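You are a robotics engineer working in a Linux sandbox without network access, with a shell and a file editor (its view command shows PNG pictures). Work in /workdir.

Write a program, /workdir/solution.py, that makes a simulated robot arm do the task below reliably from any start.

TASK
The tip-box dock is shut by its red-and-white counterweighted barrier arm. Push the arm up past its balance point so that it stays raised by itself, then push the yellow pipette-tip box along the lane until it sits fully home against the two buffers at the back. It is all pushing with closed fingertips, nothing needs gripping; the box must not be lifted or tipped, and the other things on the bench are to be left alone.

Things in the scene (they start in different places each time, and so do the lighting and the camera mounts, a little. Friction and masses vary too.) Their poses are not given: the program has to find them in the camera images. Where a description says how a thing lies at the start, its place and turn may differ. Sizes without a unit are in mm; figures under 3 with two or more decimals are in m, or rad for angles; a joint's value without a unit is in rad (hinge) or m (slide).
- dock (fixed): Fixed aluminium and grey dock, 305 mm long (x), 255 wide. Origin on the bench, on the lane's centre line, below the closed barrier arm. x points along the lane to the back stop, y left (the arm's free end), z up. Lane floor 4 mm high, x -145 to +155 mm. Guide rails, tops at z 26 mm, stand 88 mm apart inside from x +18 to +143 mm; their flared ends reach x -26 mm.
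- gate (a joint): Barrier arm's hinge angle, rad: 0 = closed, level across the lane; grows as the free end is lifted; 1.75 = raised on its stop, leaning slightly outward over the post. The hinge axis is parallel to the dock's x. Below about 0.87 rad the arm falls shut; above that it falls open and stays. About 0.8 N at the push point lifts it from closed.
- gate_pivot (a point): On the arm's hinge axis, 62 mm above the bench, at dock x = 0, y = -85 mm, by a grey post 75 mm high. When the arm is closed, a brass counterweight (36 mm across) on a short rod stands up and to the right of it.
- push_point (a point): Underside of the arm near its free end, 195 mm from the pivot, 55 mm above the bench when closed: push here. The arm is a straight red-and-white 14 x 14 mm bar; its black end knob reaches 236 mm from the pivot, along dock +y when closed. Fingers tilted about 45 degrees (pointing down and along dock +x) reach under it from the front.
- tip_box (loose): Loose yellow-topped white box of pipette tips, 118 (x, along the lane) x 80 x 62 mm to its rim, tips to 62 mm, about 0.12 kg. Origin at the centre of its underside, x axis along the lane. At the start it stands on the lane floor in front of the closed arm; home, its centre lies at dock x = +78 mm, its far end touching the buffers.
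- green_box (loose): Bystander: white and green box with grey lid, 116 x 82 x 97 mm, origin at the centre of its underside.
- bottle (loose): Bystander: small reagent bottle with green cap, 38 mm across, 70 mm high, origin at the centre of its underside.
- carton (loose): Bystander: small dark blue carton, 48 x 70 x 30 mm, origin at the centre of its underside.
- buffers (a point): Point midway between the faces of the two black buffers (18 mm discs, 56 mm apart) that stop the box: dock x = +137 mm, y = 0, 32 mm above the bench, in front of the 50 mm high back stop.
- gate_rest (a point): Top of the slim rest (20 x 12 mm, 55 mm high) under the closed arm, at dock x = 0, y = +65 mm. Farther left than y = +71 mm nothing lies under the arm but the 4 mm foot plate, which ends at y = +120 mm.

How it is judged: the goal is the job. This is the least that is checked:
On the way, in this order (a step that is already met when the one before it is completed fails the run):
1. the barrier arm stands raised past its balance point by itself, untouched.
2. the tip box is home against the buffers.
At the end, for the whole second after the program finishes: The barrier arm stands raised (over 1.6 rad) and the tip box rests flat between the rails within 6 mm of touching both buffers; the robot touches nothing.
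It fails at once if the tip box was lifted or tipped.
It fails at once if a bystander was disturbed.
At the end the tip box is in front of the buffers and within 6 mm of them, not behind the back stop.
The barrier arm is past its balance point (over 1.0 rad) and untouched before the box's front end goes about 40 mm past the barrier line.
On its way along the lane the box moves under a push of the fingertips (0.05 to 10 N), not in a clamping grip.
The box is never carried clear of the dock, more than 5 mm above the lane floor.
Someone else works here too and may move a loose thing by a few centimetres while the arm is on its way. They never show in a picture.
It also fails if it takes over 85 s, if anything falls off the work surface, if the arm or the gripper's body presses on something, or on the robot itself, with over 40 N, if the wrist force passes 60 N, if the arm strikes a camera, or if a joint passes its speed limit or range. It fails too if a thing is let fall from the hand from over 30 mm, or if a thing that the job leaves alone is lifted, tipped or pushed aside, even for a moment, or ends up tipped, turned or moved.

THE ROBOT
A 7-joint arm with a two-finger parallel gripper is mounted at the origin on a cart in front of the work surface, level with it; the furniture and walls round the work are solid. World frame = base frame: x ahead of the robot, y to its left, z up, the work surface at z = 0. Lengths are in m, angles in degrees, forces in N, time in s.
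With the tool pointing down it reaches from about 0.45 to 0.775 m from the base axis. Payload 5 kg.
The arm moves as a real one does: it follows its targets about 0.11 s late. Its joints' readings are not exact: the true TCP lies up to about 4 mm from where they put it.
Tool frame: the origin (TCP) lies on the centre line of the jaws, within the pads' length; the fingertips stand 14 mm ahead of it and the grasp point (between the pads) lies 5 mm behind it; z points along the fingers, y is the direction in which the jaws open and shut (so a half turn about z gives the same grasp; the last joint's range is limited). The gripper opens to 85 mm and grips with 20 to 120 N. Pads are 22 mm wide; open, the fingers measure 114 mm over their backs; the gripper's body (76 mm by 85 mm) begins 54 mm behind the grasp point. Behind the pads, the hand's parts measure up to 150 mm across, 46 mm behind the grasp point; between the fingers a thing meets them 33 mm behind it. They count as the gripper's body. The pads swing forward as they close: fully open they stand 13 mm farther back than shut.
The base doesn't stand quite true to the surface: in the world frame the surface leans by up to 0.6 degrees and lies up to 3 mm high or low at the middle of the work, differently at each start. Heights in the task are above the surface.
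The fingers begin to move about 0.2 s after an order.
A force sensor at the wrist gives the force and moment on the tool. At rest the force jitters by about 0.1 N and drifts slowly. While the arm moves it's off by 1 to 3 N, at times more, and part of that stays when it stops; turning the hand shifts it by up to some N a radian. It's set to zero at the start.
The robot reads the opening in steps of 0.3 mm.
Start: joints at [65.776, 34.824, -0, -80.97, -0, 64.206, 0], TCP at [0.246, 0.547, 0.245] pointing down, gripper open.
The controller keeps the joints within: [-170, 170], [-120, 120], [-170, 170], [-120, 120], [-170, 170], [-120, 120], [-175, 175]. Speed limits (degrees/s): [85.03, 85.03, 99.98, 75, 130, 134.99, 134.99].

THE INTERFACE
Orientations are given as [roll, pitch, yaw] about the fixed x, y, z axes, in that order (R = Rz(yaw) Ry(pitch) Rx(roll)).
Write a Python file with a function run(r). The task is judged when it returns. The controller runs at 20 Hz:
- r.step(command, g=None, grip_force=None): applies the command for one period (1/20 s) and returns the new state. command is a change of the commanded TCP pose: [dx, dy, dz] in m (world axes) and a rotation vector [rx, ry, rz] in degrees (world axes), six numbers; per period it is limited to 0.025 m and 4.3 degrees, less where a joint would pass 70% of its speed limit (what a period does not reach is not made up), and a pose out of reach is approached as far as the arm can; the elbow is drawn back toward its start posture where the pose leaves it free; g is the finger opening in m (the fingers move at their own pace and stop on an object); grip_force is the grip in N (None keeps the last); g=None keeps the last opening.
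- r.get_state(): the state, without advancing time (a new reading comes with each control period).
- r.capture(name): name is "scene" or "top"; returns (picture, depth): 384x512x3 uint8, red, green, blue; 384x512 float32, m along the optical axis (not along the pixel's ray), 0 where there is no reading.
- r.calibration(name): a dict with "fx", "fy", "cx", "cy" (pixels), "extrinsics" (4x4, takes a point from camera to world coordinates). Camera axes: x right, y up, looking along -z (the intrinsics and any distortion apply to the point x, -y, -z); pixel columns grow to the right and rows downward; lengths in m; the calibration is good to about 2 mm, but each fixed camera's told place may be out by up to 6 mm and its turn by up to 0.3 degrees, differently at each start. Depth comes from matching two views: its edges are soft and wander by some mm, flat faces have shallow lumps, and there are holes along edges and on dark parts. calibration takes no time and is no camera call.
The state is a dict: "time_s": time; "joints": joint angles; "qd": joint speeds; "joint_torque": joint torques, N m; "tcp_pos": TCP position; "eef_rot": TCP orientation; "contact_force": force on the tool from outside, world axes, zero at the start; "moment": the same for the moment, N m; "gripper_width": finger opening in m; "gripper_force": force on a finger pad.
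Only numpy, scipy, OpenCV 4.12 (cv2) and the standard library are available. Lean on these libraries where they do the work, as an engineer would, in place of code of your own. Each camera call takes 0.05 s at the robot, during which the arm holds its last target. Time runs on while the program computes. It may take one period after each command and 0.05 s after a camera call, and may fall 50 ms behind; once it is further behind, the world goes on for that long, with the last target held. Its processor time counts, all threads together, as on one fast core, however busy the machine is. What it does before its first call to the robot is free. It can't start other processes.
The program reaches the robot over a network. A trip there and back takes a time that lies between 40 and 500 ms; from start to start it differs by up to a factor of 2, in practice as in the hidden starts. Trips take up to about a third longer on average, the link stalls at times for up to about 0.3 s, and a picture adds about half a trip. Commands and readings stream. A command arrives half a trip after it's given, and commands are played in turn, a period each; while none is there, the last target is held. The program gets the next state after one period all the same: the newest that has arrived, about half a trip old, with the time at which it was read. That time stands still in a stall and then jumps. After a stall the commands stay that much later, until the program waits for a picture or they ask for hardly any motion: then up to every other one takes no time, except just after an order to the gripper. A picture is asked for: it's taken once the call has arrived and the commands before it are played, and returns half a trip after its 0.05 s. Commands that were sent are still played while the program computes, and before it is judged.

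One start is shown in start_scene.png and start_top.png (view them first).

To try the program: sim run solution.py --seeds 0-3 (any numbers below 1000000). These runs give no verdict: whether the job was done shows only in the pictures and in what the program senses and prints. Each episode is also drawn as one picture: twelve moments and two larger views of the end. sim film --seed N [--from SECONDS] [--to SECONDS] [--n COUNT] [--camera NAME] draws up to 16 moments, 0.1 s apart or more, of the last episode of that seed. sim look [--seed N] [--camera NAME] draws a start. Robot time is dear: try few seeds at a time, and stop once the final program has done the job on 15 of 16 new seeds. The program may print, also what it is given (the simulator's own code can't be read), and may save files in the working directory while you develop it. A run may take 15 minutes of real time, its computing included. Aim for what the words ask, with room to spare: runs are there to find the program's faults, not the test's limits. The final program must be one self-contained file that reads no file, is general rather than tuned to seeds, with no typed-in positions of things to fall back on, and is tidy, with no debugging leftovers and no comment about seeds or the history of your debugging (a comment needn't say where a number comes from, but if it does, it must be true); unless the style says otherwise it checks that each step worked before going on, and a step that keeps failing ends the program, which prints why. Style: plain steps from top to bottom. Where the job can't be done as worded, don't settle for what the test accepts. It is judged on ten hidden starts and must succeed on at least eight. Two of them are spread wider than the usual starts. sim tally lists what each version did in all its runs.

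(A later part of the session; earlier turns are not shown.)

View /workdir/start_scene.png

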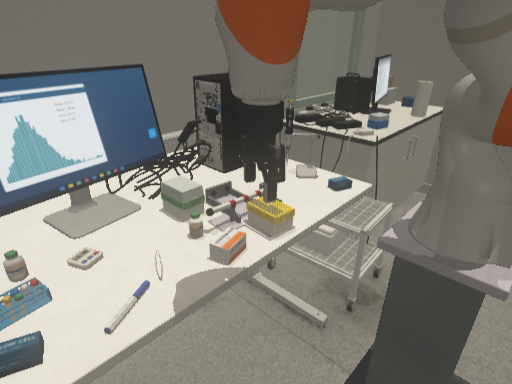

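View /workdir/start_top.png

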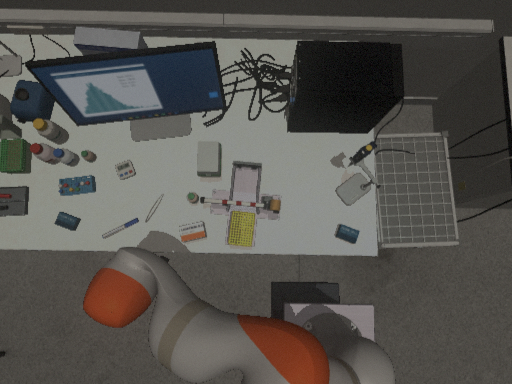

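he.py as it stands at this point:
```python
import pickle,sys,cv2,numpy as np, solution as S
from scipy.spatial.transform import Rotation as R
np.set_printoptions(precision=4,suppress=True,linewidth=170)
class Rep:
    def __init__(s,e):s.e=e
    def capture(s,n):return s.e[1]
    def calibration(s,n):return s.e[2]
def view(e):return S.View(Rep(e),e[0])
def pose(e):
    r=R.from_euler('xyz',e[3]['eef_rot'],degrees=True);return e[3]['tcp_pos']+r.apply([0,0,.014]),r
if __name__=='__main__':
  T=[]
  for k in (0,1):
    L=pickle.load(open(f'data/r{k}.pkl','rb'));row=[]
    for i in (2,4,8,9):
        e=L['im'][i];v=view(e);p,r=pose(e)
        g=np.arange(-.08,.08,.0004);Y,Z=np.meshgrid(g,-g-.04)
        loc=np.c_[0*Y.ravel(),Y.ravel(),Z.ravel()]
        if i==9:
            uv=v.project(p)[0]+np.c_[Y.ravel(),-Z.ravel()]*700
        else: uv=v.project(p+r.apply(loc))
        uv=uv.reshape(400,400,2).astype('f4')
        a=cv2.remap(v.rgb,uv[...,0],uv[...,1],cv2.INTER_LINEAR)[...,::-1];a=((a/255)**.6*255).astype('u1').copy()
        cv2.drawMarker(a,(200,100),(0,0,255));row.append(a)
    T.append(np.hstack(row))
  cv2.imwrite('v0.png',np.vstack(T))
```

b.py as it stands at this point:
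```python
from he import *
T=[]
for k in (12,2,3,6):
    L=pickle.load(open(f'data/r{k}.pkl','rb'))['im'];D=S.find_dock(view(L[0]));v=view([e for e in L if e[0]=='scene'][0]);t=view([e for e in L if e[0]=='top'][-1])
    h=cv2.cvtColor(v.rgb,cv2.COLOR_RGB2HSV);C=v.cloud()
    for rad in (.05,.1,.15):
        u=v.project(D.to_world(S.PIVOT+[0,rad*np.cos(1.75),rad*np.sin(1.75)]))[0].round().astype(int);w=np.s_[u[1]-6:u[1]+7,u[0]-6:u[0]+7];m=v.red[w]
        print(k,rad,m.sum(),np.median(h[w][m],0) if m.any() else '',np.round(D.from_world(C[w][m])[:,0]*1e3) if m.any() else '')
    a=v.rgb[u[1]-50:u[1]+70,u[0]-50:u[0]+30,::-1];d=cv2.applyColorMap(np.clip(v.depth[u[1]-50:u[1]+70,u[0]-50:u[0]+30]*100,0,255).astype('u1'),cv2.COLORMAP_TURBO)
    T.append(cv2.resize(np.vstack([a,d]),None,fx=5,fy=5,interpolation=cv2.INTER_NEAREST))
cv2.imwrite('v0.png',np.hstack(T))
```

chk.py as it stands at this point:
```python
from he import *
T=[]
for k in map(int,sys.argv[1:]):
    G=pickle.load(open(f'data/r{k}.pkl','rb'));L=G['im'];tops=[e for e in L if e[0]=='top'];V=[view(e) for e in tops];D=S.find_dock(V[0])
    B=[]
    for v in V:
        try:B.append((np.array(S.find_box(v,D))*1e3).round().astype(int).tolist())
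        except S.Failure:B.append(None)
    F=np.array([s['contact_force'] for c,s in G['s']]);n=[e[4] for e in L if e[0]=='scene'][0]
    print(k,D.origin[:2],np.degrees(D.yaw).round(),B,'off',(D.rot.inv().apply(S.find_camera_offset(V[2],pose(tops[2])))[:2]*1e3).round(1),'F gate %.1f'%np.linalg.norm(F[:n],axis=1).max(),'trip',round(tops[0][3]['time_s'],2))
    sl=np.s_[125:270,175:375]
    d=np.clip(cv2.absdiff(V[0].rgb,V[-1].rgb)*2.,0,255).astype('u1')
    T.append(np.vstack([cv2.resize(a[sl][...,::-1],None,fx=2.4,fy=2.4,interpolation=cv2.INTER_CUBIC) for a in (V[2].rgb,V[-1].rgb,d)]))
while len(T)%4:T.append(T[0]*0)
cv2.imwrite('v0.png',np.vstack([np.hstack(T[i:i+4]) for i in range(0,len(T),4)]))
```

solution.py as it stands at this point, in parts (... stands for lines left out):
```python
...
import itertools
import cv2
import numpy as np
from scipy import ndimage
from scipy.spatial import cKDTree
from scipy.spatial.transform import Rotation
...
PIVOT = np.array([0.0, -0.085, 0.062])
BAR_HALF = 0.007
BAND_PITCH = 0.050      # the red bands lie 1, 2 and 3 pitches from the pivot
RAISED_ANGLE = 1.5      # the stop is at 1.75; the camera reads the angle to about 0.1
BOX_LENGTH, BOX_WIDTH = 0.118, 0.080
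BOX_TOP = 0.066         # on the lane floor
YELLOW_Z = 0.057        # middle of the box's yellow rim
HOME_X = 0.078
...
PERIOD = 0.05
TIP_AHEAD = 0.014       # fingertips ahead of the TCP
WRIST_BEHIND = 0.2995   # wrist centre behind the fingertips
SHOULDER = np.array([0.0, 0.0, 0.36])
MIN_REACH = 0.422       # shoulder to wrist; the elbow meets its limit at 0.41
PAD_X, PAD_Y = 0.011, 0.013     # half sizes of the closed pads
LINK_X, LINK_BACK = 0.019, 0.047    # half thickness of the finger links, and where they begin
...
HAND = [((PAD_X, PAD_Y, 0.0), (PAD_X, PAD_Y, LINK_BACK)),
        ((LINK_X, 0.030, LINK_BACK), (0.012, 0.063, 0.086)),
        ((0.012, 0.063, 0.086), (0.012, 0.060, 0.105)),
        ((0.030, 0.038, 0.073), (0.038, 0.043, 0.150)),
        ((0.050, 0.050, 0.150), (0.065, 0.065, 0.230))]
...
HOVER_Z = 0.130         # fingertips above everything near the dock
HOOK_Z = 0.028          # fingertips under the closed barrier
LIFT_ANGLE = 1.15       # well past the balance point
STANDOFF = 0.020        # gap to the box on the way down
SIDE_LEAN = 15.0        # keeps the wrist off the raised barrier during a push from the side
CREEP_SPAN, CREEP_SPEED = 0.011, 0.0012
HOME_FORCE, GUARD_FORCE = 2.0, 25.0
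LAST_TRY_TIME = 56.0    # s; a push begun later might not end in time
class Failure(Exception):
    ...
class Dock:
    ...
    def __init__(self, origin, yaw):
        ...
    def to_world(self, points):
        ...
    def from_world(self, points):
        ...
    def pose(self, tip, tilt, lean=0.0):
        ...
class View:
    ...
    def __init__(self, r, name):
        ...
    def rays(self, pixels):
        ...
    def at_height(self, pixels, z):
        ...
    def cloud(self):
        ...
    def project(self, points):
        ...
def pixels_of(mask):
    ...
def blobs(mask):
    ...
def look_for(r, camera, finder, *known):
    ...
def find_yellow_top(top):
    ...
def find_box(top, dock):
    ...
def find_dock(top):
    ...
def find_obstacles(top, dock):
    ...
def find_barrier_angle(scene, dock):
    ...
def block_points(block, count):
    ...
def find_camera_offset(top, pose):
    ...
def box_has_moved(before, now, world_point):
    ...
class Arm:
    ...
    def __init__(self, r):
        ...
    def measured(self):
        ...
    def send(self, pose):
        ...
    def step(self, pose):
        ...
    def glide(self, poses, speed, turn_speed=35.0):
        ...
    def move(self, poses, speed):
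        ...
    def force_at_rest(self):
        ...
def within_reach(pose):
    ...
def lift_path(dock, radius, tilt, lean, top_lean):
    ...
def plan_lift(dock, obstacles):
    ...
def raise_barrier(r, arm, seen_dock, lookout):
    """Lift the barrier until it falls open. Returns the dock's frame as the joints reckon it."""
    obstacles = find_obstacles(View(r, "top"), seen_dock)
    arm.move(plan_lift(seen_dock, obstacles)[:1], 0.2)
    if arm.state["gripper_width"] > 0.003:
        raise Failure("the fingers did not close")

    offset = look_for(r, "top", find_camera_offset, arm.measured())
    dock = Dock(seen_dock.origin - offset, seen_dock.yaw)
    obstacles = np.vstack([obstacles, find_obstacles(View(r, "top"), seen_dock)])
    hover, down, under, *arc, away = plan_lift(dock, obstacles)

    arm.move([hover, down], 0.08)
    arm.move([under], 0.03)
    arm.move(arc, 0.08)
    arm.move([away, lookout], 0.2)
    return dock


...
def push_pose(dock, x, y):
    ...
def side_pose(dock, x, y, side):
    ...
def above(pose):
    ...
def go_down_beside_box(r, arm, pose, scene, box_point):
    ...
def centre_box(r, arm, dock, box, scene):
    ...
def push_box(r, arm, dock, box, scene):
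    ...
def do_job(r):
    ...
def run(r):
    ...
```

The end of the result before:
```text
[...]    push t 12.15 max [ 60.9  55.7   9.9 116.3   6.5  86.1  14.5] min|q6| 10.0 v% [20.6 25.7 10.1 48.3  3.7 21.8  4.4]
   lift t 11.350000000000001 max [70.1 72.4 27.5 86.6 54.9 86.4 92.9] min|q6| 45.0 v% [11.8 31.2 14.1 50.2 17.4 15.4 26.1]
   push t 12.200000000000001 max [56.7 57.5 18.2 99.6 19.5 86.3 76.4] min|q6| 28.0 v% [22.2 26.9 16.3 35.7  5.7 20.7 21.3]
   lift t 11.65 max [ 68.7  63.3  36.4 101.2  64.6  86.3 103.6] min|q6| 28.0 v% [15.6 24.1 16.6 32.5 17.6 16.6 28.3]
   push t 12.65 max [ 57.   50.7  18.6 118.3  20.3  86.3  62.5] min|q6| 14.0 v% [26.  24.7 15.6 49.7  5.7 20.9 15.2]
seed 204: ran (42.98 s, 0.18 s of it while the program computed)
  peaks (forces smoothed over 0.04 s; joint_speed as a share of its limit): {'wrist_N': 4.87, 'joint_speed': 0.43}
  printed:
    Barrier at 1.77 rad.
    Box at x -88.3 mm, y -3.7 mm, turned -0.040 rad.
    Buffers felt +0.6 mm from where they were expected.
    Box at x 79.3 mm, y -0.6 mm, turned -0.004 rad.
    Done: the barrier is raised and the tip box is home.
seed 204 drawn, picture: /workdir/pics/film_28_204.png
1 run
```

```bash
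cd /workdir; sim run solution.py --seeds 300-307 | grep -v drawn
```

```text
seed 300: ran (41.74 s, 0.1 s of it while the program computed)
  peaks (forces smoothed over 0.04 s; joint_speed as a share of its limit): {'wrist_N': 6.61, 'joint_speed': 0.48}
  printed:
    Barrier at 1.76 rad.
    Box at x -79.1 mm, y 4.6 mm, turned 0.033 rad.
    Buffers felt -1.3 mm from where they were expected.
    Box at x 78.9 mm, y 1.2 mm, turned 0.018 rad.
    Done: the barrier is raised and the tip box is home.
seed 301: ran (40.55 s)
  peaks (forces smoothed over 0.04 s; joint_speed as a share of its limit): {'wrist_N': 4.31, 'joint_speed': 0.52}
  printed:
    Barrier at 1.70 rad.
    Box at x -77.0 mm, y 3.2 mm, turned -0.059 rad.
    Buffers felt -0.8 mm from where they were expected.
    Box at x 78.5 mm, y 1.1 mm, turned -0.008 rad.
    Done: the barrier is raised and the tip box is home.
seed 302: ran (40.88 s)
  peaks (forces smoothed over 0.04 s; joint_speed as a share of its limit): {'wrist_N': 6.37, 'joint_speed': 0.57}
  printed:
    Barrier at 1.68 rad.
    Box at x -86.0 mm, y -2.2 mm, turned 0.030 rad.
    Buffers felt -2.6 mm from where they were expected.
    Box at x 79.6 mm, y 0.6 mm, turned 0.013 rad.
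    Done: the barrier is raised and the tip box is home.
seed 303: ran (42.4 s, 0.1 s of it while the program computed)
  peaks (forces smoothed over 0.04 s; joint_speed as a share of its limit): {'wrist_N': 4.94, 'joint_speed': 0.48}
  printed:
    Barrier at 1.77 rad.
    Box at x -78.6 mm, y -4.2 mm, turned 0.043 rad.
    Buffers felt +0.2 mm from where they were expected.
    Box at x 78.9 mm, y -0.9 mm, turned -0.027 rad.
    Done: the barrier is raised and the tip box is home.
seed 304: ran (40.49 s)
  peaks (forces smoothed over 0.04 s; joint_speed as a share of its limit): {'wrist_N': 5.28, 'joint_speed': 0.47}
  printed:
    Barrier at 1.79 rad.
    Box at x -86.7 mm, y 3.6 mm, turned -0.074 rad.
    Buffers felt -3.2 mm from where they were expected.
    Box at x 79.3 mm, y 0.6 mm, turned -0.030 rad.
    Done: the barrier is raised and the tip box is home.
seed 305: ran (6.04 s, 0.3 s of it while the program computed)
  peaks (forces smoothed over 0.04 s; joint_speed as a share of its limit): {'wrist_N': 1.22, 'joint_speed': 0.24}
  printed:
    Stopped: the hand is not seen where the joints put it.
seed 306: ran (39.99 s)
  peaks (forces smoothed over 0.04 s; joint_speed as a share of its limit): {'wrist_N': 4.42, 'joint_speed': 0.57}
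  printed:
    Barrier at 1.75 rad.
    Box at x -76.7 mm, y 4.3 mm, turned -0.057 rad.
    Buffers felt -2.1 mm from where they were expected.
    Box at x 79.4 mm, y 0.8 mm, turned -0.005 rad.
    Done: the barrier is raised and the tip box is home.
seed 307: ran (41.51 s)
  peaks (forces smoothed over 0.04 s; joint_speed as a share of its limit): {'wrist_N': 4.63, 'joint_speed': 0.55}
  printed:
    Barrier at 1.82 rad.
    Box at x -84.9 mm, y -3.9 mm, turned 0.074 rad.
    Buffers felt -1.6 mm from where they were expected.
    Box at x 79.4 mm, y 1.4 mm, turned -0.005 rad.
    Done: the barrier is raised and the tip box is home.
8 run
```

```bash
cd /workdir; cat solution.py harness.py > dev.py; sim run dev.py --seeds 305 | grep -v drawn; cat > b.py <<'E'
from he import *
L=pickle.load(open('data/r13.pkl','rb'))['im'];e=L[2];v=view(e);p,r=pose(e);u=v.project(p)[0].astype(int)
w=np.s_[u[1]-25:u[1]+45,u[0]-40:u[0]+30]
a=cv2.resize(v.rgb[w][...,::-1],None,fx=9,fy=9,interpolation=cv2.INTER_NEAREST)
for B in S.HAND:
    c=(v.project(p+r.apply(S.block_points(B,2)))-u+[40.5,25.5])*9;cv2.polylines(a,[cv2.convexHull(np.int32(c))],True,(0,0,255))
z=v.cloud()[w][...,2];d=cv2.applyColorMap(np.clip(np.nan_to_num(z)*800,0,255).astype('u1'),cv2.COLORMAP_TURBO);d[np.isnan(z)]=0
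cv2.imwrite('v0.png',np.hstack([a,cv2.resize(d,None,fx=9,fy=9,interpolation=cv2.INTER_NEAREST),cv2.resize(v.rgb[...,::-1],(840,630))]))
E
python3 b.py
```

View /workdir/v0.png

```text
seed 305: ran (6.19 s, 0.39 s of it while the program computed)
  peaks (forces smoothed over 0.04 s; joint_speed as a share of its limit): {'wrist_N': 1.22, 'joint_speed': 0.24}
  printed:
    plan [array([  -0.,   25., -175.]), array([  0.,  25., 150.])] [-0.0107  0.11    0.028 ] gap 0.0152
    Stopped: the hand is not seen where the joints put it.
    log 13
1 run
```

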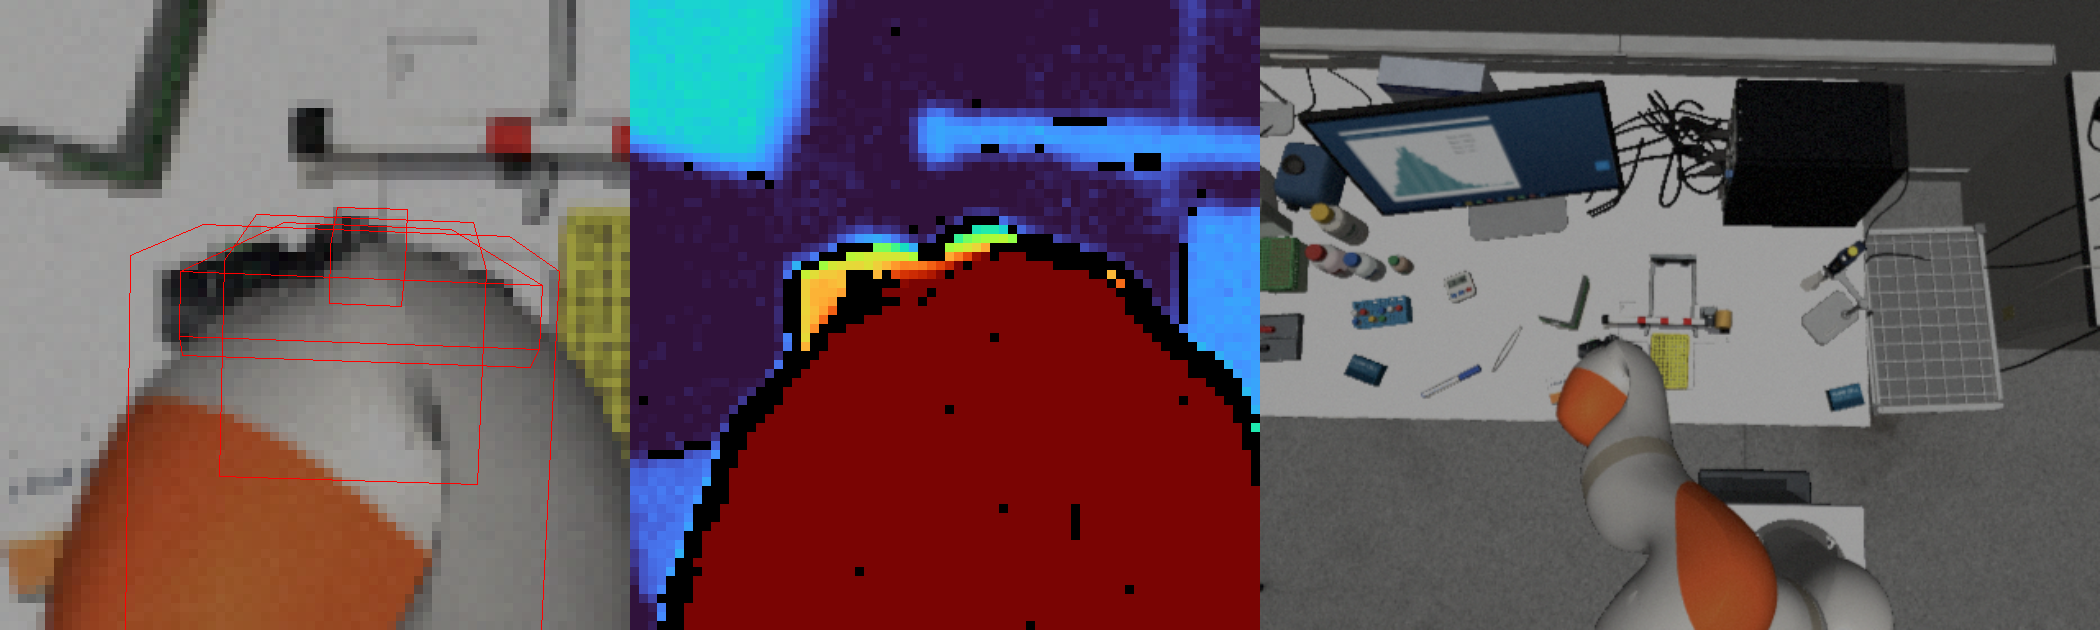

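```bash
cd /workdir; python3 - <<'E'
s=open('solution.py').read()
def R(a,b,n=1):
    global s
    assert s.count(a)==n,a
    s=s.replace(a,b)
R("""    arm.move(plan_lift(seen_dock, obstacles)[:1], 0.2)
""","""
    # Hover with the most tilt there is reach for, so that the wrist doesn't hide the fingers.
    arm.move(plan_lift(seen_dock, np.empty((0, 3)))[:1], 0.2)
""")
R("""did not close")

""","""did not close")
""")
open('solution.py','w').write(s)
E
cat >> harness.py <<'E'
_plan2 = plan_lift
def plan_lift(d, o):
    return _plan2(d, o) if len(o) else _plan(d, o)
E
cat solution.py harness.py > dev.py; sim run dev.py --seeds 305,139 | grep -v drawn; python3 chk.py 14 15; sim film --seed 305 --from 6 --to 13 --n 12 --camera scene
```

View /workdir/v0.png

```text
seed 305: ran (44.84 s, 0.62 s of it while the program computed)
  peaks (forces smoothed over 0.04 s; joint_speed as a share of its limit): {'wrist_N': 6.38, 'joint_speed': 0.62}
  printed:
    plan [array([  -0.,   25., -175.]), array([  0.,  25., 150.])] [-0.0107  0.11    0.028 ] gap 0.0152
    Barrier at 1.72 rad.
    Box at x -87.7 mm, y 1.9 mm, turned -0.005 rad.
    Buffers felt -0.6 mm from where they were expected.
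    Box at x 78.9 mm, y -1.4 mm, turned -0.008 rad.
    Done: the barrier is raised and the tip box is home.
    log 15
seed 139: ran (42.99 s, 0.5 s of it while the program computed)
  peaks (forces smoothed over 0.04 s; joint_speed as a share of its limit): {'wrist_N': 5.44, 'joint_speed': 0.43}
  printed:
    plan [array([  -0.,   30., -175.]), array([  0.,  30., 150.])] [-0.0082  0.1     0.028 ] gap 0.0168
    Barrier at 1.70 rad.
    Box at x -74.2 mm, y -5.3 mm, turned -0.039 rad.
    Buffers felt -0.1 mm from where they were expected.
    Box at x 79.8 mm, y 0.4 mm, turned 0.004 rad.
    Done: the barrier is raised and the tip box is home.
    log 14
2 run
14 [0.5495 0.2947] -10.0 [[-75, -5, -35], [-75, -5, -35], [-74, -5, -65], [-74, -5, -65], [-74, -5, -39], [80, 0, 4]] off [-3.7 -3.4] F gate 5.5 trip 0.19
15 [0.5423 0.2745] -1.0 [[-88, 2, -10], [-88, 2, -5], [-88, 2, -10], [-88, 2, -10], [-88, 2, -5], [79, -1, -8]] off [-6.2  8.2] F gate 4.6 trip 0.23
picture: /workdir/pics/part_2_305.png
```

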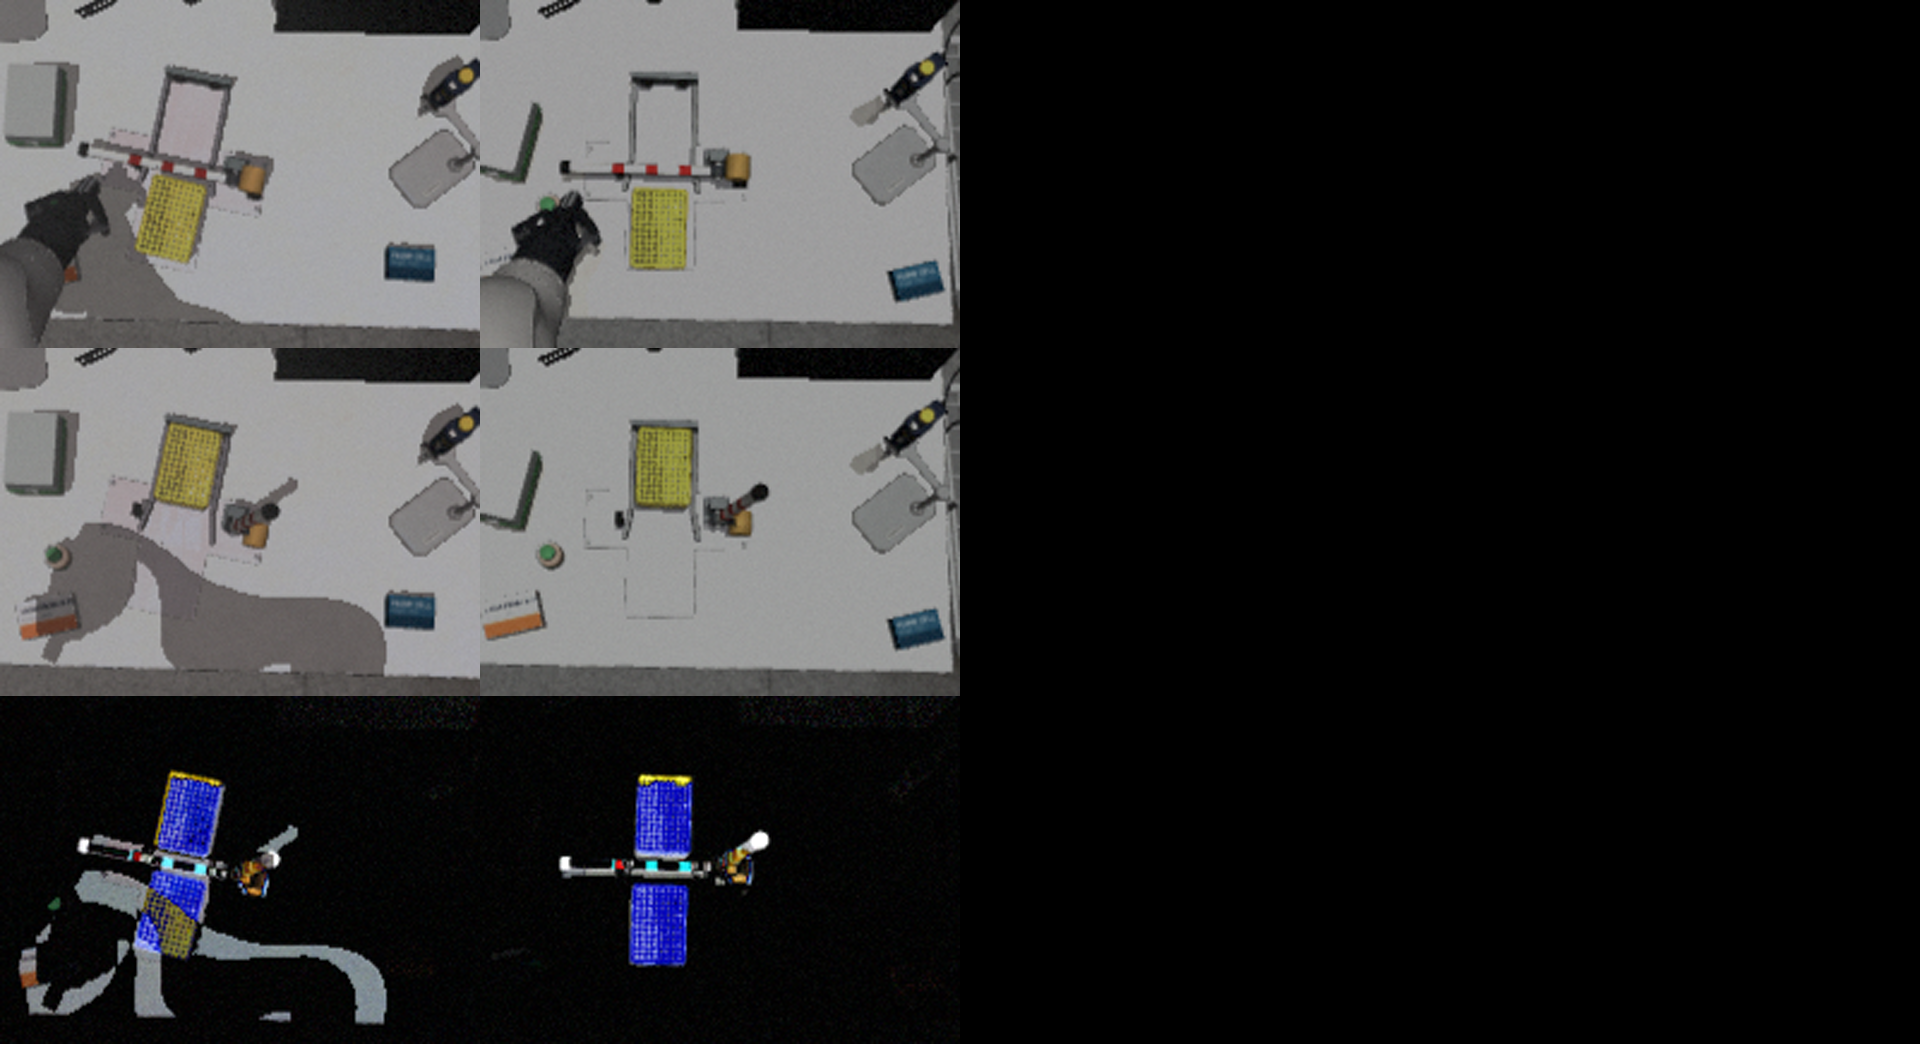

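```bash
cd /workdir; python3 - <<'E'
s=open('solution.py').read()
a="    arm.move([hover, down], 0.08)\n"
assert a in s
open('solution.py','w').write(s.replace(a,"    arm.move([hover], 0.08)\n    arm.move([down], 0.08)\n"))
E
sim run solution.py --seeds 400-407 | grep -v drawn
```

```text
seed 400: ran (41.19 s)
  peaks (forces smoothed over 0.04 s; joint_speed as a share of its limit): {'wrist_N': 4.97, 'joint_speed': 0.54}
  printed:
    Barrier at 1.70 rad.
    Box at x -84.8 mm, y -3.5 mm, turned -0.025 rad.
    Buffers felt -1.4 mm from where they were expected.
    Box at x 80.1 mm, y -0.6 mm, turned -0.006 rad.
    Done: the barrier is raised and the tip box is home.
seed 401: ran (42.14 s)
  peaks (forces smoothed over 0.04 s; joint_speed as a share of its limit): {'wrist_N': 5.11, 'joint_speed': 0.49}
  printed:
    Barrier at 1.75 rad.
    Box at x -75.3 mm, y 0.8 mm, turned 0.059 rad.
    Buffers felt +0.1 mm from where they were expected.
    Box at x 80.1 mm, y 1.9 mm, turned 0.012 rad.
    Done: the barrier is raised and the tip box is home.
seed 402: ran (42.92 s)
  peaks (forces smoothed over 0.04 s; joint_speed as a share of its limit): {'wrist_N': 5.55, 'joint_speed': 0.55}
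  printed:
    Barrier at 1.79 rad.
    Box at x -75.5 mm, y -5.6 mm, turned 0.015 rad.
    Buffers felt +0.3 mm from where they were expected.
    Box at x 79.2 mm, y -2.2 mm, turned -0.037 rad.
    Done: the barrier is raised and the tip box is home.
seed 403: ran (43.34 s)
  peaks (forces smoothed over 0.04 s; joint_speed as a share of its limit): {'wrist_N': 5.73, 'joint_speed': 0.5}
  printed:
    Barrier at 1.70 rad.
    Box at x -80.2 mm, y -2.0 mm, turned 0.053 rad.
    Buffers felt +0.1 mm from where they were expected.
    Box at x 78.7 mm, y -0.5 mm, turned -0.009 rad.
    Done: the barrier is raised and the tip box is home.
seed 404: ran (41.98 s)
  peaks (forces smoothed over 0.04 s; joint_speed as a share of its limit): {'wrist_N': 5.5, 'joint_speed': 0.49}
  printed:
    Barrier at 1.79 rad.
    Box at x -82.5 mm, y -1.1 mm, turned -0.001 rad.
    Buffers felt -0.3 mm from where they were expected.
    Box at x 79.3 mm, y -1.0 mm, turned -0.040 rad.
    Done: the barrier is raised and the tip box is home.
seed 405: ran (41.18 s)
  peaks (forces smoothed over 0.04 s; joint_speed as a share of its limit): {'wrist_N': 4.97, 'joint_speed': 0.51}
  printed:
    Barrier at 1.72 rad.
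    Box at x -80.8 mm, y 0.8 mm, turned -0.003 rad.
    Buffers felt -1.6 mm from where they were expected.
    Box at x 79.3 mm, y -0.2 mm, turned -0.014 rad.
    Done: the barrier is raised and the tip box is home.
seed 406: ran (41.27 s)
  peaks (forces smoothed over 0.04 s; joint_speed as a share of its limit): {'wrist_N': 4.66, 'joint_speed': 0.55}
  printed:
    Barrier at 1.73 rad.
    Box at x -74.4 mm, y 2.9 mm, turned 0.071 rad.
    Buffers felt -1.0 mm from where they were expected.
    Box at x 79.9 mm, y 1.4 mm, turned 0.040 rad.
    Done: the barrier is raised and the tip box is home.
seed 407: ran (40.89 s)
  peaks (forces smoothed over 0.04 s; joint_speed as a share of its limit): {'wrist_N': 4.91, 'joint_speed': 0.48}
  printed:
    Barrier at 1.72 rad.
    Box at x -88.6 mm, y -2.8 mm, turned 0.094 rad.
    Buffers felt -1.8 mm from where they were expected.
    Box at x 78.2 mm, y 3.6 mm, turned 0.005 rad.
    Done: the barrier is raised and the tip box is home.
8 run
```

```bash
cd /workdir; sim run solution.py --seeds 408-415 | grep -v drawn; sim tally; sim film --seed 400 --n 2 --camera top; python3 -c "
import cv2,glob,os
f=max(glob.glob('pics/part*'),key=os.path.getmtime);print(f,cv2.imread(f).shape)"
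```

```text
seed 408: ran (45.95 s)
  peaks (forces smoothed over 0.04 s; joint_speed as a share of its limit): {'wrist_N': 5.51, 'joint_speed': 0.45}
  printed:
    Barrier at 1.66 rad.
    Box at x -81.8 mm, y 2.1 mm, turned 0.020 rad.
    Buffers felt +0.9 mm from where they were expected.
    Box at x 79.6 mm, y -0.2 mm, turned -0.009 rad.
    Done: the barrier is raised and the tip box is home.
seed 409: ran (44.09 s)
  peaks (forces smoothed over 0.04 s; joint_speed as a share of its limit): {'wrist_N': 5.35, 'joint_speed': 0.54}
  printed:
    Barrier at 1.72 rad.
    Box at x -85.3 mm, y -5.1 mm, turned 0.042 rad.
    Buffers felt +0.3 mm from where they were expected.
    Box at x 79.3 mm, y -1.6 mm, turned -0.020 rad.
    Done: the barrier is raised and the tip box is home.
seed 410: ran (43.21 s)
  peaks (forces smoothed over 0.04 s; joint_speed as a share of its limit): {'wrist_N': 6.07, 'joint_speed': 0.55}
  printed:
    Barrier at 1.81 rad.
    Box at x -82.5 mm, y 2.6 mm, turned -0.000 rad.
    Buffers felt -1.2 mm from where they were expected.
    Box at x 79.3 mm, y 0.2 mm, turned 0.007 rad.
    Done: the barrier is raised and the tip box is home.
seed 411: ran (43.34 s)
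  peaks (forces smoothed over 0.04 s; joint_speed as a share of its limit): {'wrist_N': 5.79, 'joint_speed': 0.49}
  printed:
    Barrier at 1.87 rad.
    Box at x -76.0 mm, y -0.5 mm, turned 0.072 rad.
    Buffers felt +0.0 mm from where they were expected.
    Box at x 79.1 mm, y 0.1 mm, turned -0.012 rad.
    Done: the barrier is raised and the tip box is home.
seed 412: ran (42.64 s)
  peaks (forces smoothed over 0.04 s; joint_speed as a share of its limit): {'wrist_N': 4.6, 'joint_speed': 0.5}
  printed:
    Barrier at 1.74 rad.
    Box at x -78.9 mm, y 6.6 mm, turned -0.068 rad.
    Buffers felt -0.4 mm from where they were expected.
    Box at x 78.9 mm, y -0.0 mm, turned -0.020 rad.
    Done: the barrier is raised and the tip box is home.
seed 413: ran (45.43 s)
  peaks (forces smoothed over 0.04 s; joint_speed as a share of its limit): {'wrist_N': 5.7, 'joint_speed': 0.48}
  printed:
    Barrier at 1.76 rad.
    Box at x -74.7 mm, y 3.6 mm, turned -0.039 rad.
    Buffers felt +1.1 mm from where they were expected.
    Box at x 79.4 mm, y -0.4 mm, turned -0.008 rad.
    Done: the barrier is raised and the tip box is home.
seed 414: ran (42.29 s)
  peaks (forces smoothed over 0.04 s; joint_speed as a share of its limit): {'wrist_N': 5.52, 'joint_speed': 0.53}
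  printed:
    Barrier at 1.77 rad.
    Box at x -82.7 mm, y 7.0 mm, turned -0.008 rad.
    Buffers felt -0.9 mm from where they were expected.
    Box at x 78.3 mm, y -1.6 mm, turned -0.018 rad.
    Done: the barrier is raised and the tip box is home.
seed 415: ran (40.86 s, 0.12 s of it while the program computed)
  peaks (forces smoothed over 0.04 s; joint_speed as a share of its limit): {'wrist_N': 4.72, 'joint_speed': 0.51}
  printed:
    Barrier at 1.71 rad.
    Box at x -77.6 mm, y 4.1 mm, turned 0.043 rad.
    Buffers felt -1.6 mm from where they were expected.
    Box at x 79.2 mm, y -0.5 mm, turned -0.018 rad.
    Done: the barrier is raised and the tip box is home.
8 run
version 1, grab.py: 6 runs, on seeds 0-5; peak wrist force 0 N, highest fall 0 mm, largest shift of a thing to be left alone 0 mm
version 2, dev.py: 2 runs, on seeds 2-3; peak wrist force 12 N, highest fall 0 mm, largest shift of a thing to be left alone 0 mm
version 3, dev.py: 4 runs, on seeds 6-9; peak wrist force 6 N, highest fall 0 mm, largest shift of a thing to be left alone 0 mm
version 4, dev.py: 4 runs, on seeds 115,118,128,135; peak wrist force 6 N, highest fall 0 mm, largest shift of a thing to be left alone 0 mm
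version 5, dev.py: 2 runs, on seeds 115,126; peak wrist force 6 N, highest fall 0 mm, largest shift of a thing to be left alone 0 mm
version 6, solution.py: 8 runs, on seeds 200-207; peak wrist force 6 N, highest fall 0 mm, largest shift of a thing to be left alone 0 mm
version 7, dev.py: 1 runs, on seeds 204; peak wrist force 3 N, highest fall 0 mm, largest shift of a thing to be left alone 0 mm
version 8, solution.py: 9 runs, on seeds 204,300-307; peak wrist force 7 N, highest fall 0 mm, largest shift of a thing to be left alone 0 mm
version 9, dev.py: 1 runs, on seeds 305; peak wrist force 1 N, highest fall 0 mm, largest shift of a thing to be left alone 0 mm
version 10, dev.py: 2 runs, on seeds 139,305; peak wrist force 6 N, highest fall 0 mm, largest shift of a thing to be left alone 0 mm
version 11, solution.py as it stands: 16 runs, on seeds 400-415; peak wrist force 6 N, highest fall 0 mm, largest shift of a thing to be left alone 0 mm
picture: /workdir/pics/part_3_400.png
pics/part_3_400.png (450, 1200, 3)
```

```bash
cd /workdir; python3 - <<'E'
import cv2,glob,numpy as np
T=[]
for s in range(400,416):
    a=cv2.imread(glob.glob(f'pics/film_*_{s}.png')[0]);b=np.hstack([a[820:980,200:380],a[810:970,800:1000]]);b=cv2.resize(b,None,fx=1.3,fy=1.3,interpolation=cv2.INTER_CUBIC);cv2.putText(b,str(s),(3,18),0,.6,(0,0,255),2);T.append(b)
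cv2.imwrite('v0.png',np.vstack([np.hstack(T[i:i+4]) for i in range(0,16,4)]))
E
sed -n 1,215p solution.py
```

View /workdir/v0.png

```text
"""Raise the dock's barrier arm, then push the tip box home, with closed fingertips.

Lengths are in m, the hand's angles in degrees, the barrier's and the box's in rad.
Points are in the dock's frame unless they are called world points.
A pose is a pair: world position of the fingertips, world rotation of the hand.
"""
import itertools

import cv2
import numpy as np
from scipy import ndimage
from scipy.spatial import cKDTree
from scipy.spatial.transform import Rotation

# Dock, barrier and box
PIVOT = np.array([0.0, -0.085, 0.062])
BAR_HALF = 0.007
BAND_PITCH = 0.050      # the red bands lie 1, 2 and 3 pitches from the pivot
RAISED_ANGLE = 1.5      # the stop is at 1.75; the camera reads the angle to about 0.1
BOX_LENGTH, BOX_WIDTH = 0.118, 0.080
BOX_TOP = 0.066         # on the lane floor
YELLOW_Z = 0.057        # middle of the box's yellow rim
HOME_X = 0.078

# Robot
PERIOD = 0.05
TIP_AHEAD = 0.014       # fingertips ahead of the TCP
WRIST_BEHIND = 0.2995   # wrist centre behind the fingertips
SHOULDER = np.array([0.0, 0.0, 0.36])
MIN_REACH = 0.422       # shoulder to wrist; the elbow meets its limit at 0.41
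PAD_X, PAD_Y = 0.011, 0.013     # half sizes of the closed pads
LINK_X, LINK_BACK = 0.019, 0.047    # half thickness of the finger links, and where they begin
# The closed hand as blocks between two sections: (half x, half y, distance behind the tips)
HAND = [((PAD_X, PAD_Y, 0.0), (PAD_X, PAD_Y, LINK_BACK)),
        ((LINK_X, 0.030, LINK_BACK), (0.012, 0.063, 0.086)),
        ((0.012, 0.063, 0.086), (0.012, 0.060, 0.105)),
        ((0.030, 0.038, 0.073), (0.038, 0.043, 0.150)),
        ((0.050, 0.050, 0.150), (0.065, 0.065, 0.230))]

# Motion
HOVER_Z = 0.130         # fingertips above everything near the dock
HOOK_Z = 0.028          # fingertips under the closed barrier
LIFT_ANGLE = 1.15       # well past the balance point
STANDOFF = 0.020        # gap to the box on the way down
SIDE_LEAN = 15.0        # keeps the wrist off the raised barrier during a push from the side
CREEP_SPAN, CREEP_SPEED = 0.011, 0.0012
HOME_FORCE, GUARD_FORCE = 2.0, 25.0
LAST_TRY_TIME = 56.0    # s; a push begun later might not end in time


class Failure(Exception):
    """A step did not work."""


# ---------------------------------------------------------------- frames and cameras

class Dock:
    """The dock's frame in the world."""

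    def __init__(self, origin, yaw):
        self.origin = np.array([origin[0], origin[1], 0.0])
        self.yaw = yaw
        self.rot = Rotation.from_euler("z", yaw)

    def to_world(self, points):
        return self.rot.apply(points) + self.origin

    def from_world(self, points):
        return self.rot.inv().apply(points - self.origin)

    def pose(self, tip, tilt, lean=0.0):
        """Fingers pointing down, tilted to point toward +x, the hand leaning over to +y."""
        hand = Rotation.from_euler("xyx", [180.0, -tilt, -lean], degrees=True)
        return self.to_world(tip), self.rot * hand


class View:
    """A new picture, white-balanced on the bench, with its depth and calibration."""

    def __init__(self, r, name):
        picture, self.depth = r.capture(name)
        sample = picture[::4, ::4].reshape(-1, 3)
        brightness = sample.min(axis=1)
        white = np.median(sample[brightness >= np.percentile(brightness, 80)], axis=0)
        self.rgb = cv2.transform(picture, np.diag(white.mean() / white))
        hue, saturation, self.value = cv2.split(cv2.cvtColor(self.rgb, cv2.COLOR_RGB2HSV))
        self.red = ((hue < 7) | (hue > 170)) & (saturation > 90) & (self.value > 30)
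        self.yellow = (hue > 20) & (hue < 40) & (saturation > 75) & (self.value > 30)
        self.coloured = saturation > 60
        cal = r.calibration(name)
        self.focal = np.array([cal["fx"], -cal["fy"]])
        self.centre = np.array([cal["cx"], cal["cy"]])
        extrinsics = np.asarray(cal["extrinsics"])
        self.axes, self.eye = extrinsics[:3, :3], extrinsics[:3, 3]

    def rays(self, pixels):
        flat = (np.atleast_2d(pixels) - self.centre) / self.focal
        return np.c_[flat, -np.ones(len(flat))] @ self.axes.T

    def at_height(self, pixels, z):
        """World points where the pixels' rays meet the level z."""
        rays = self.rays(pixels)
        return self.eye + rays * ((z - self.eye[2]) / rays[:, 2:])

    def cloud(self):
        """The world point at each pixel, NaN where there is no depth."""
        rays = self.rays(pixels_of(np.ones_like(self.red))).reshape(self.rgb.shape)
        return self.eye + rays * np.where(self.depth > 0, self.depth, np.nan)[..., None]

    def project(self, points):
        local = (np.atleast_2d(points) - self.eye) @ self.axes
        return local[:, :2] / -local[:, 2:] * self.focal + self.centre


def pixels_of(mask):
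    return np.argwhere(mask)[:, ::-1].astype(float)


def blobs(mask):
    """The mask's five largest patches, the largest first, with gaps and holes filled."""
    closed = cv2.morphologyEx(mask.astype(np.uint8), cv2.MORPH_CLOSE, np.ones((3, 3), np.uint8))
    outlines, _ = cv2.findContours(closed, cv2.RETR_EXTERNAL, cv2.CHAIN_APPROX_SIMPLE)
    for outline in sorted(outlines, key=cv2.contourArea, reverse=True)[:5]:
        yield cv2.drawContours(np.zeros_like(closed), [outline], 0, 1, cv2.FILLED) > 0


# ---------------------------------------------------------------- finding things

def look_for(r, camera, finder, *known):
    """What the finder makes of a new picture; it is given up to three."""
    for tries_left in (2, 1, 0):
        try:
            return finder(View(r, camera), *known)
        except Failure:
            if not tries_left:
                raise


def find_yellow_top(top):
    """World centre and direction of the box-sized yellow patch."""
    for blob in blobs(top.yellow):
        patch = top.at_height(pixels_of(blob), YELLOW_Z)
        spread, axes = np.linalg.eigh(np.cov(patch[:, :2].T, bias=True))
        if np.allclose(np.sqrt(12 * abs(spread)), (BOX_WIDTH, BOX_LENGTH), atol=0.012):
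            return patch.mean(axis=0), np.arctan2(axes[1, 1], axes[0, 1])
    raise Failure("the tip box is not in plain view")


def find_box(top, dock):
    """The box's x, y and turn."""
    centre, direction = find_yellow_top(top)
    x, y, _ = dock.from_world(centre)
    return x, y, (direction - dock.yaw + np.pi / 2) % np.pi - np.pi / 2


def find_dock(top):
    """The dock's frame, from the three red bands of the closed barrier just beyond the box."""
    box, _ = find_yellow_top(top)
    labels = ndimage.grey_dilation(ndimage.label(top.red)[0], size=3)
    redness = np.clip(top.rgb[..., 0].astype(float) - top.rgb[..., 1] - 10, 1e-3, None)
    spots = np.reshape(ndimage.center_of_mass(redness, labels, np.unique(labels)[1:]), (-1, 2))
    spots = top.at_height(spots[:, ::-1], PIVOT[2])
    spots = spots[np.linalg.norm(spots - box, axis=1) < 0.2]
    for right, middle, left in itertools.permutations(spots, 3):
        across = left - right
        bands = Dock((right + middle + left) / 3, np.arctan2(-across[0], across[1]))
        if (abs(np.linalg.norm(across) - 2 * BAND_PITCH) < 0.006
                and np.linalg.norm((left + right) / 2 - middle) < 0.004
                and bands.from_world(box)[0] < 0):
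            return Dock(bands.to_world([0.0, -PIVOT[1] - 2 * BAND_PITCH, 0.0]), bands.yaw)
    raise Failure("the barrier's red bands are not in view")


def find_obstacles(top, dock):
    """Points of the things that stand round the barrier's free end, robot and barrier left out."""
    cloud = dock.from_world(top.cloud().reshape(-1, 3)).reshape(top.rgb.shape)
    x, y, z = np.moveaxis(cloud, 2, 0)
    near = (x > -0.25) & (x < 0.08) & (y > 0.0) & (y < 0.35)
    z -= np.median(z[near & (abs(z) < 0.015)])
    robot = ndimage.binary_dilation(z > 0.115, iterations=4)
    barrier = (abs(x) < 0.022) & (y < 0.168)
    tops = cloud[near & (z > 0.03) & ~robot & ~barrier]
    return np.vstack([tops * [1, 1, share] for share in (1.0, 0.7, 0.4)])


def find_barrier_angle(scene, dock):
    """The hinge angle, from the red bands."""
    x, y, z = (dock.from_world(scene.cloud()[scene.red]) - PIVOT).T
    on_bands = (abs(x) < 0.03) & (abs(np.hypot(y, z) - 2 * BAND_PITCH) < 1.5 * BAND_PITCH)
    if on_bands.sum() < 4:
        raise Failure("the barrier is not in view")
    return np.median(np.arctan2(z, y)[on_bands])


def block_points(block, count):
    """A grid of points through one block of the hand, in the tool frame, from the fingertips."""
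    signs = list(itertools.product(np.linspace(-1, 1, count), np.linspace(-1, 1, count), [-1]))
    return np.vstack([section * signs for section in np.linspace(*block, count)])


def find_camera_offset(top, pose):
    """How far the top camera sees the dark hand from where the joints put it (world)."""
    tip, rot = pose
    zoom, slack = 4, 6
    corners = [top.project(tip + rot.apply(block_points(block, 2))) for block in HAND]
    fingers = np.vstack(corners[:2])
    low, high = fingers.min(axis=0).astype(int) - 2, fingers.max(axis=0).astype(int) + 4
    model = np.zeros(((high - low) * zoom)[::-1], np.float32)
    for block in corners:
        outline = cv2.convexHull(np.int32(np.round((block - low + 0.5) * zoom - 0.5)))
        cv2.fillConvexPoly(model, outline, 1.0)
    window = np.s_[low[1] - slack:high[1] + slack, low[0] - slack:high[0] + slack]
    black, bench = np.percentile(top.value[window], [5, 85])
    dark = np.interp((top.value[window] - black) / (bench - black), [0.2, 0.45], [1, 0])
    dark[top.cloud()[window][..., 2] < 0.025] = 0       # shadows on the bench
```

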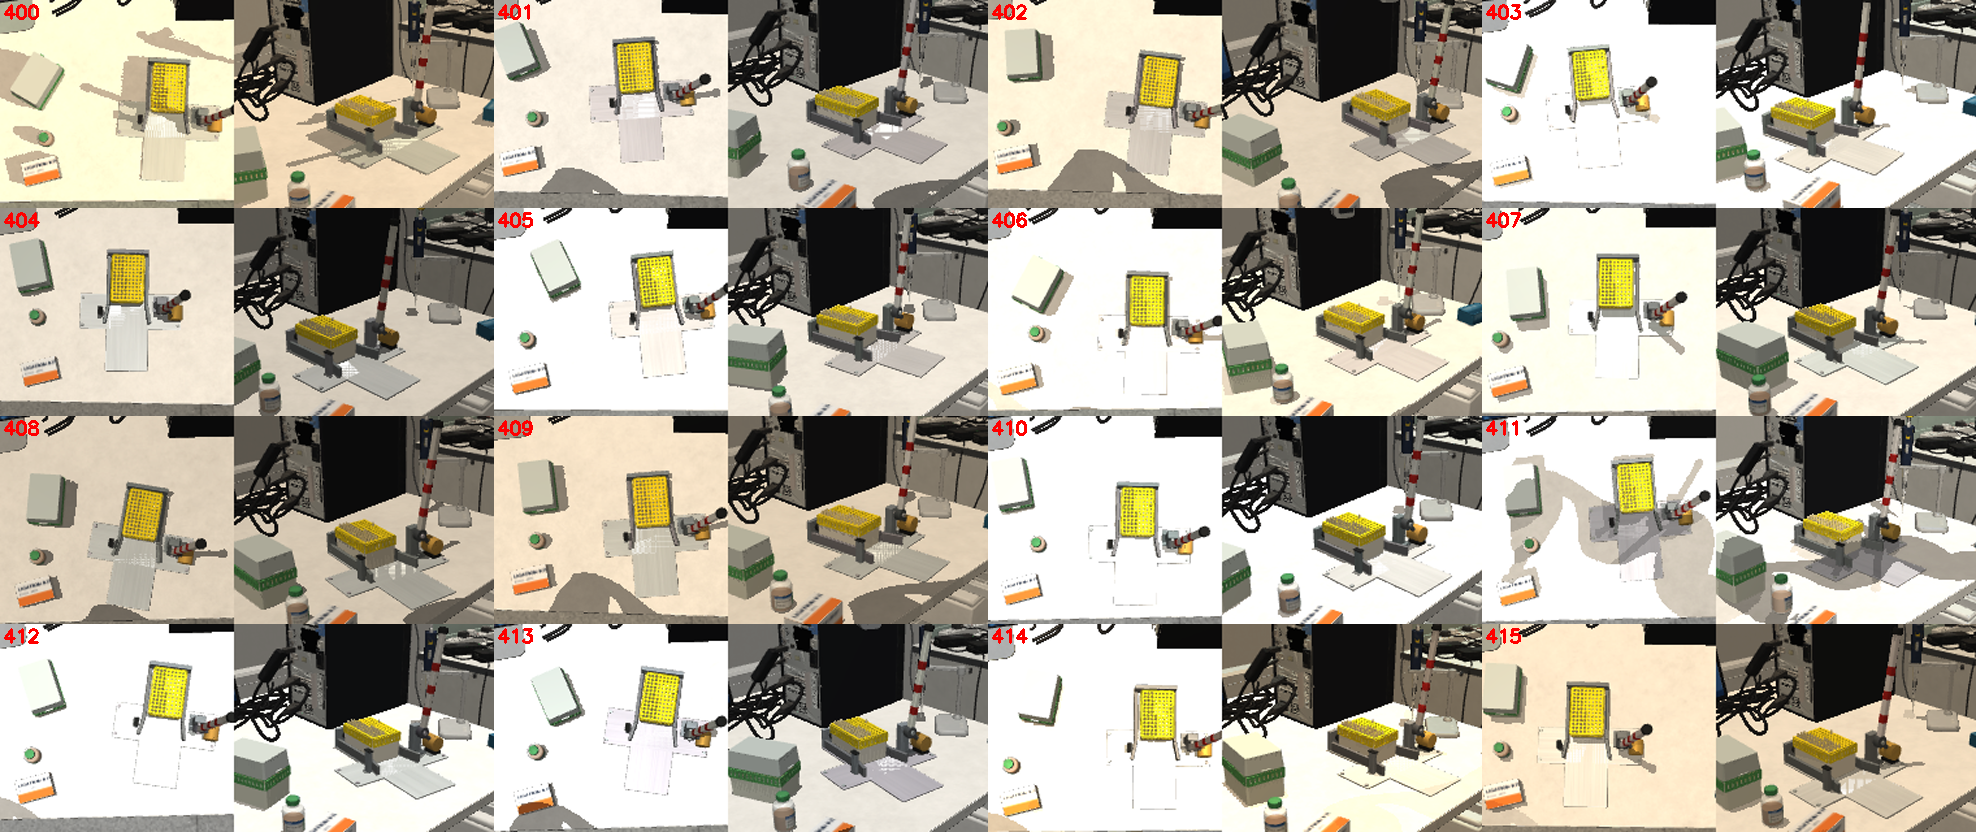

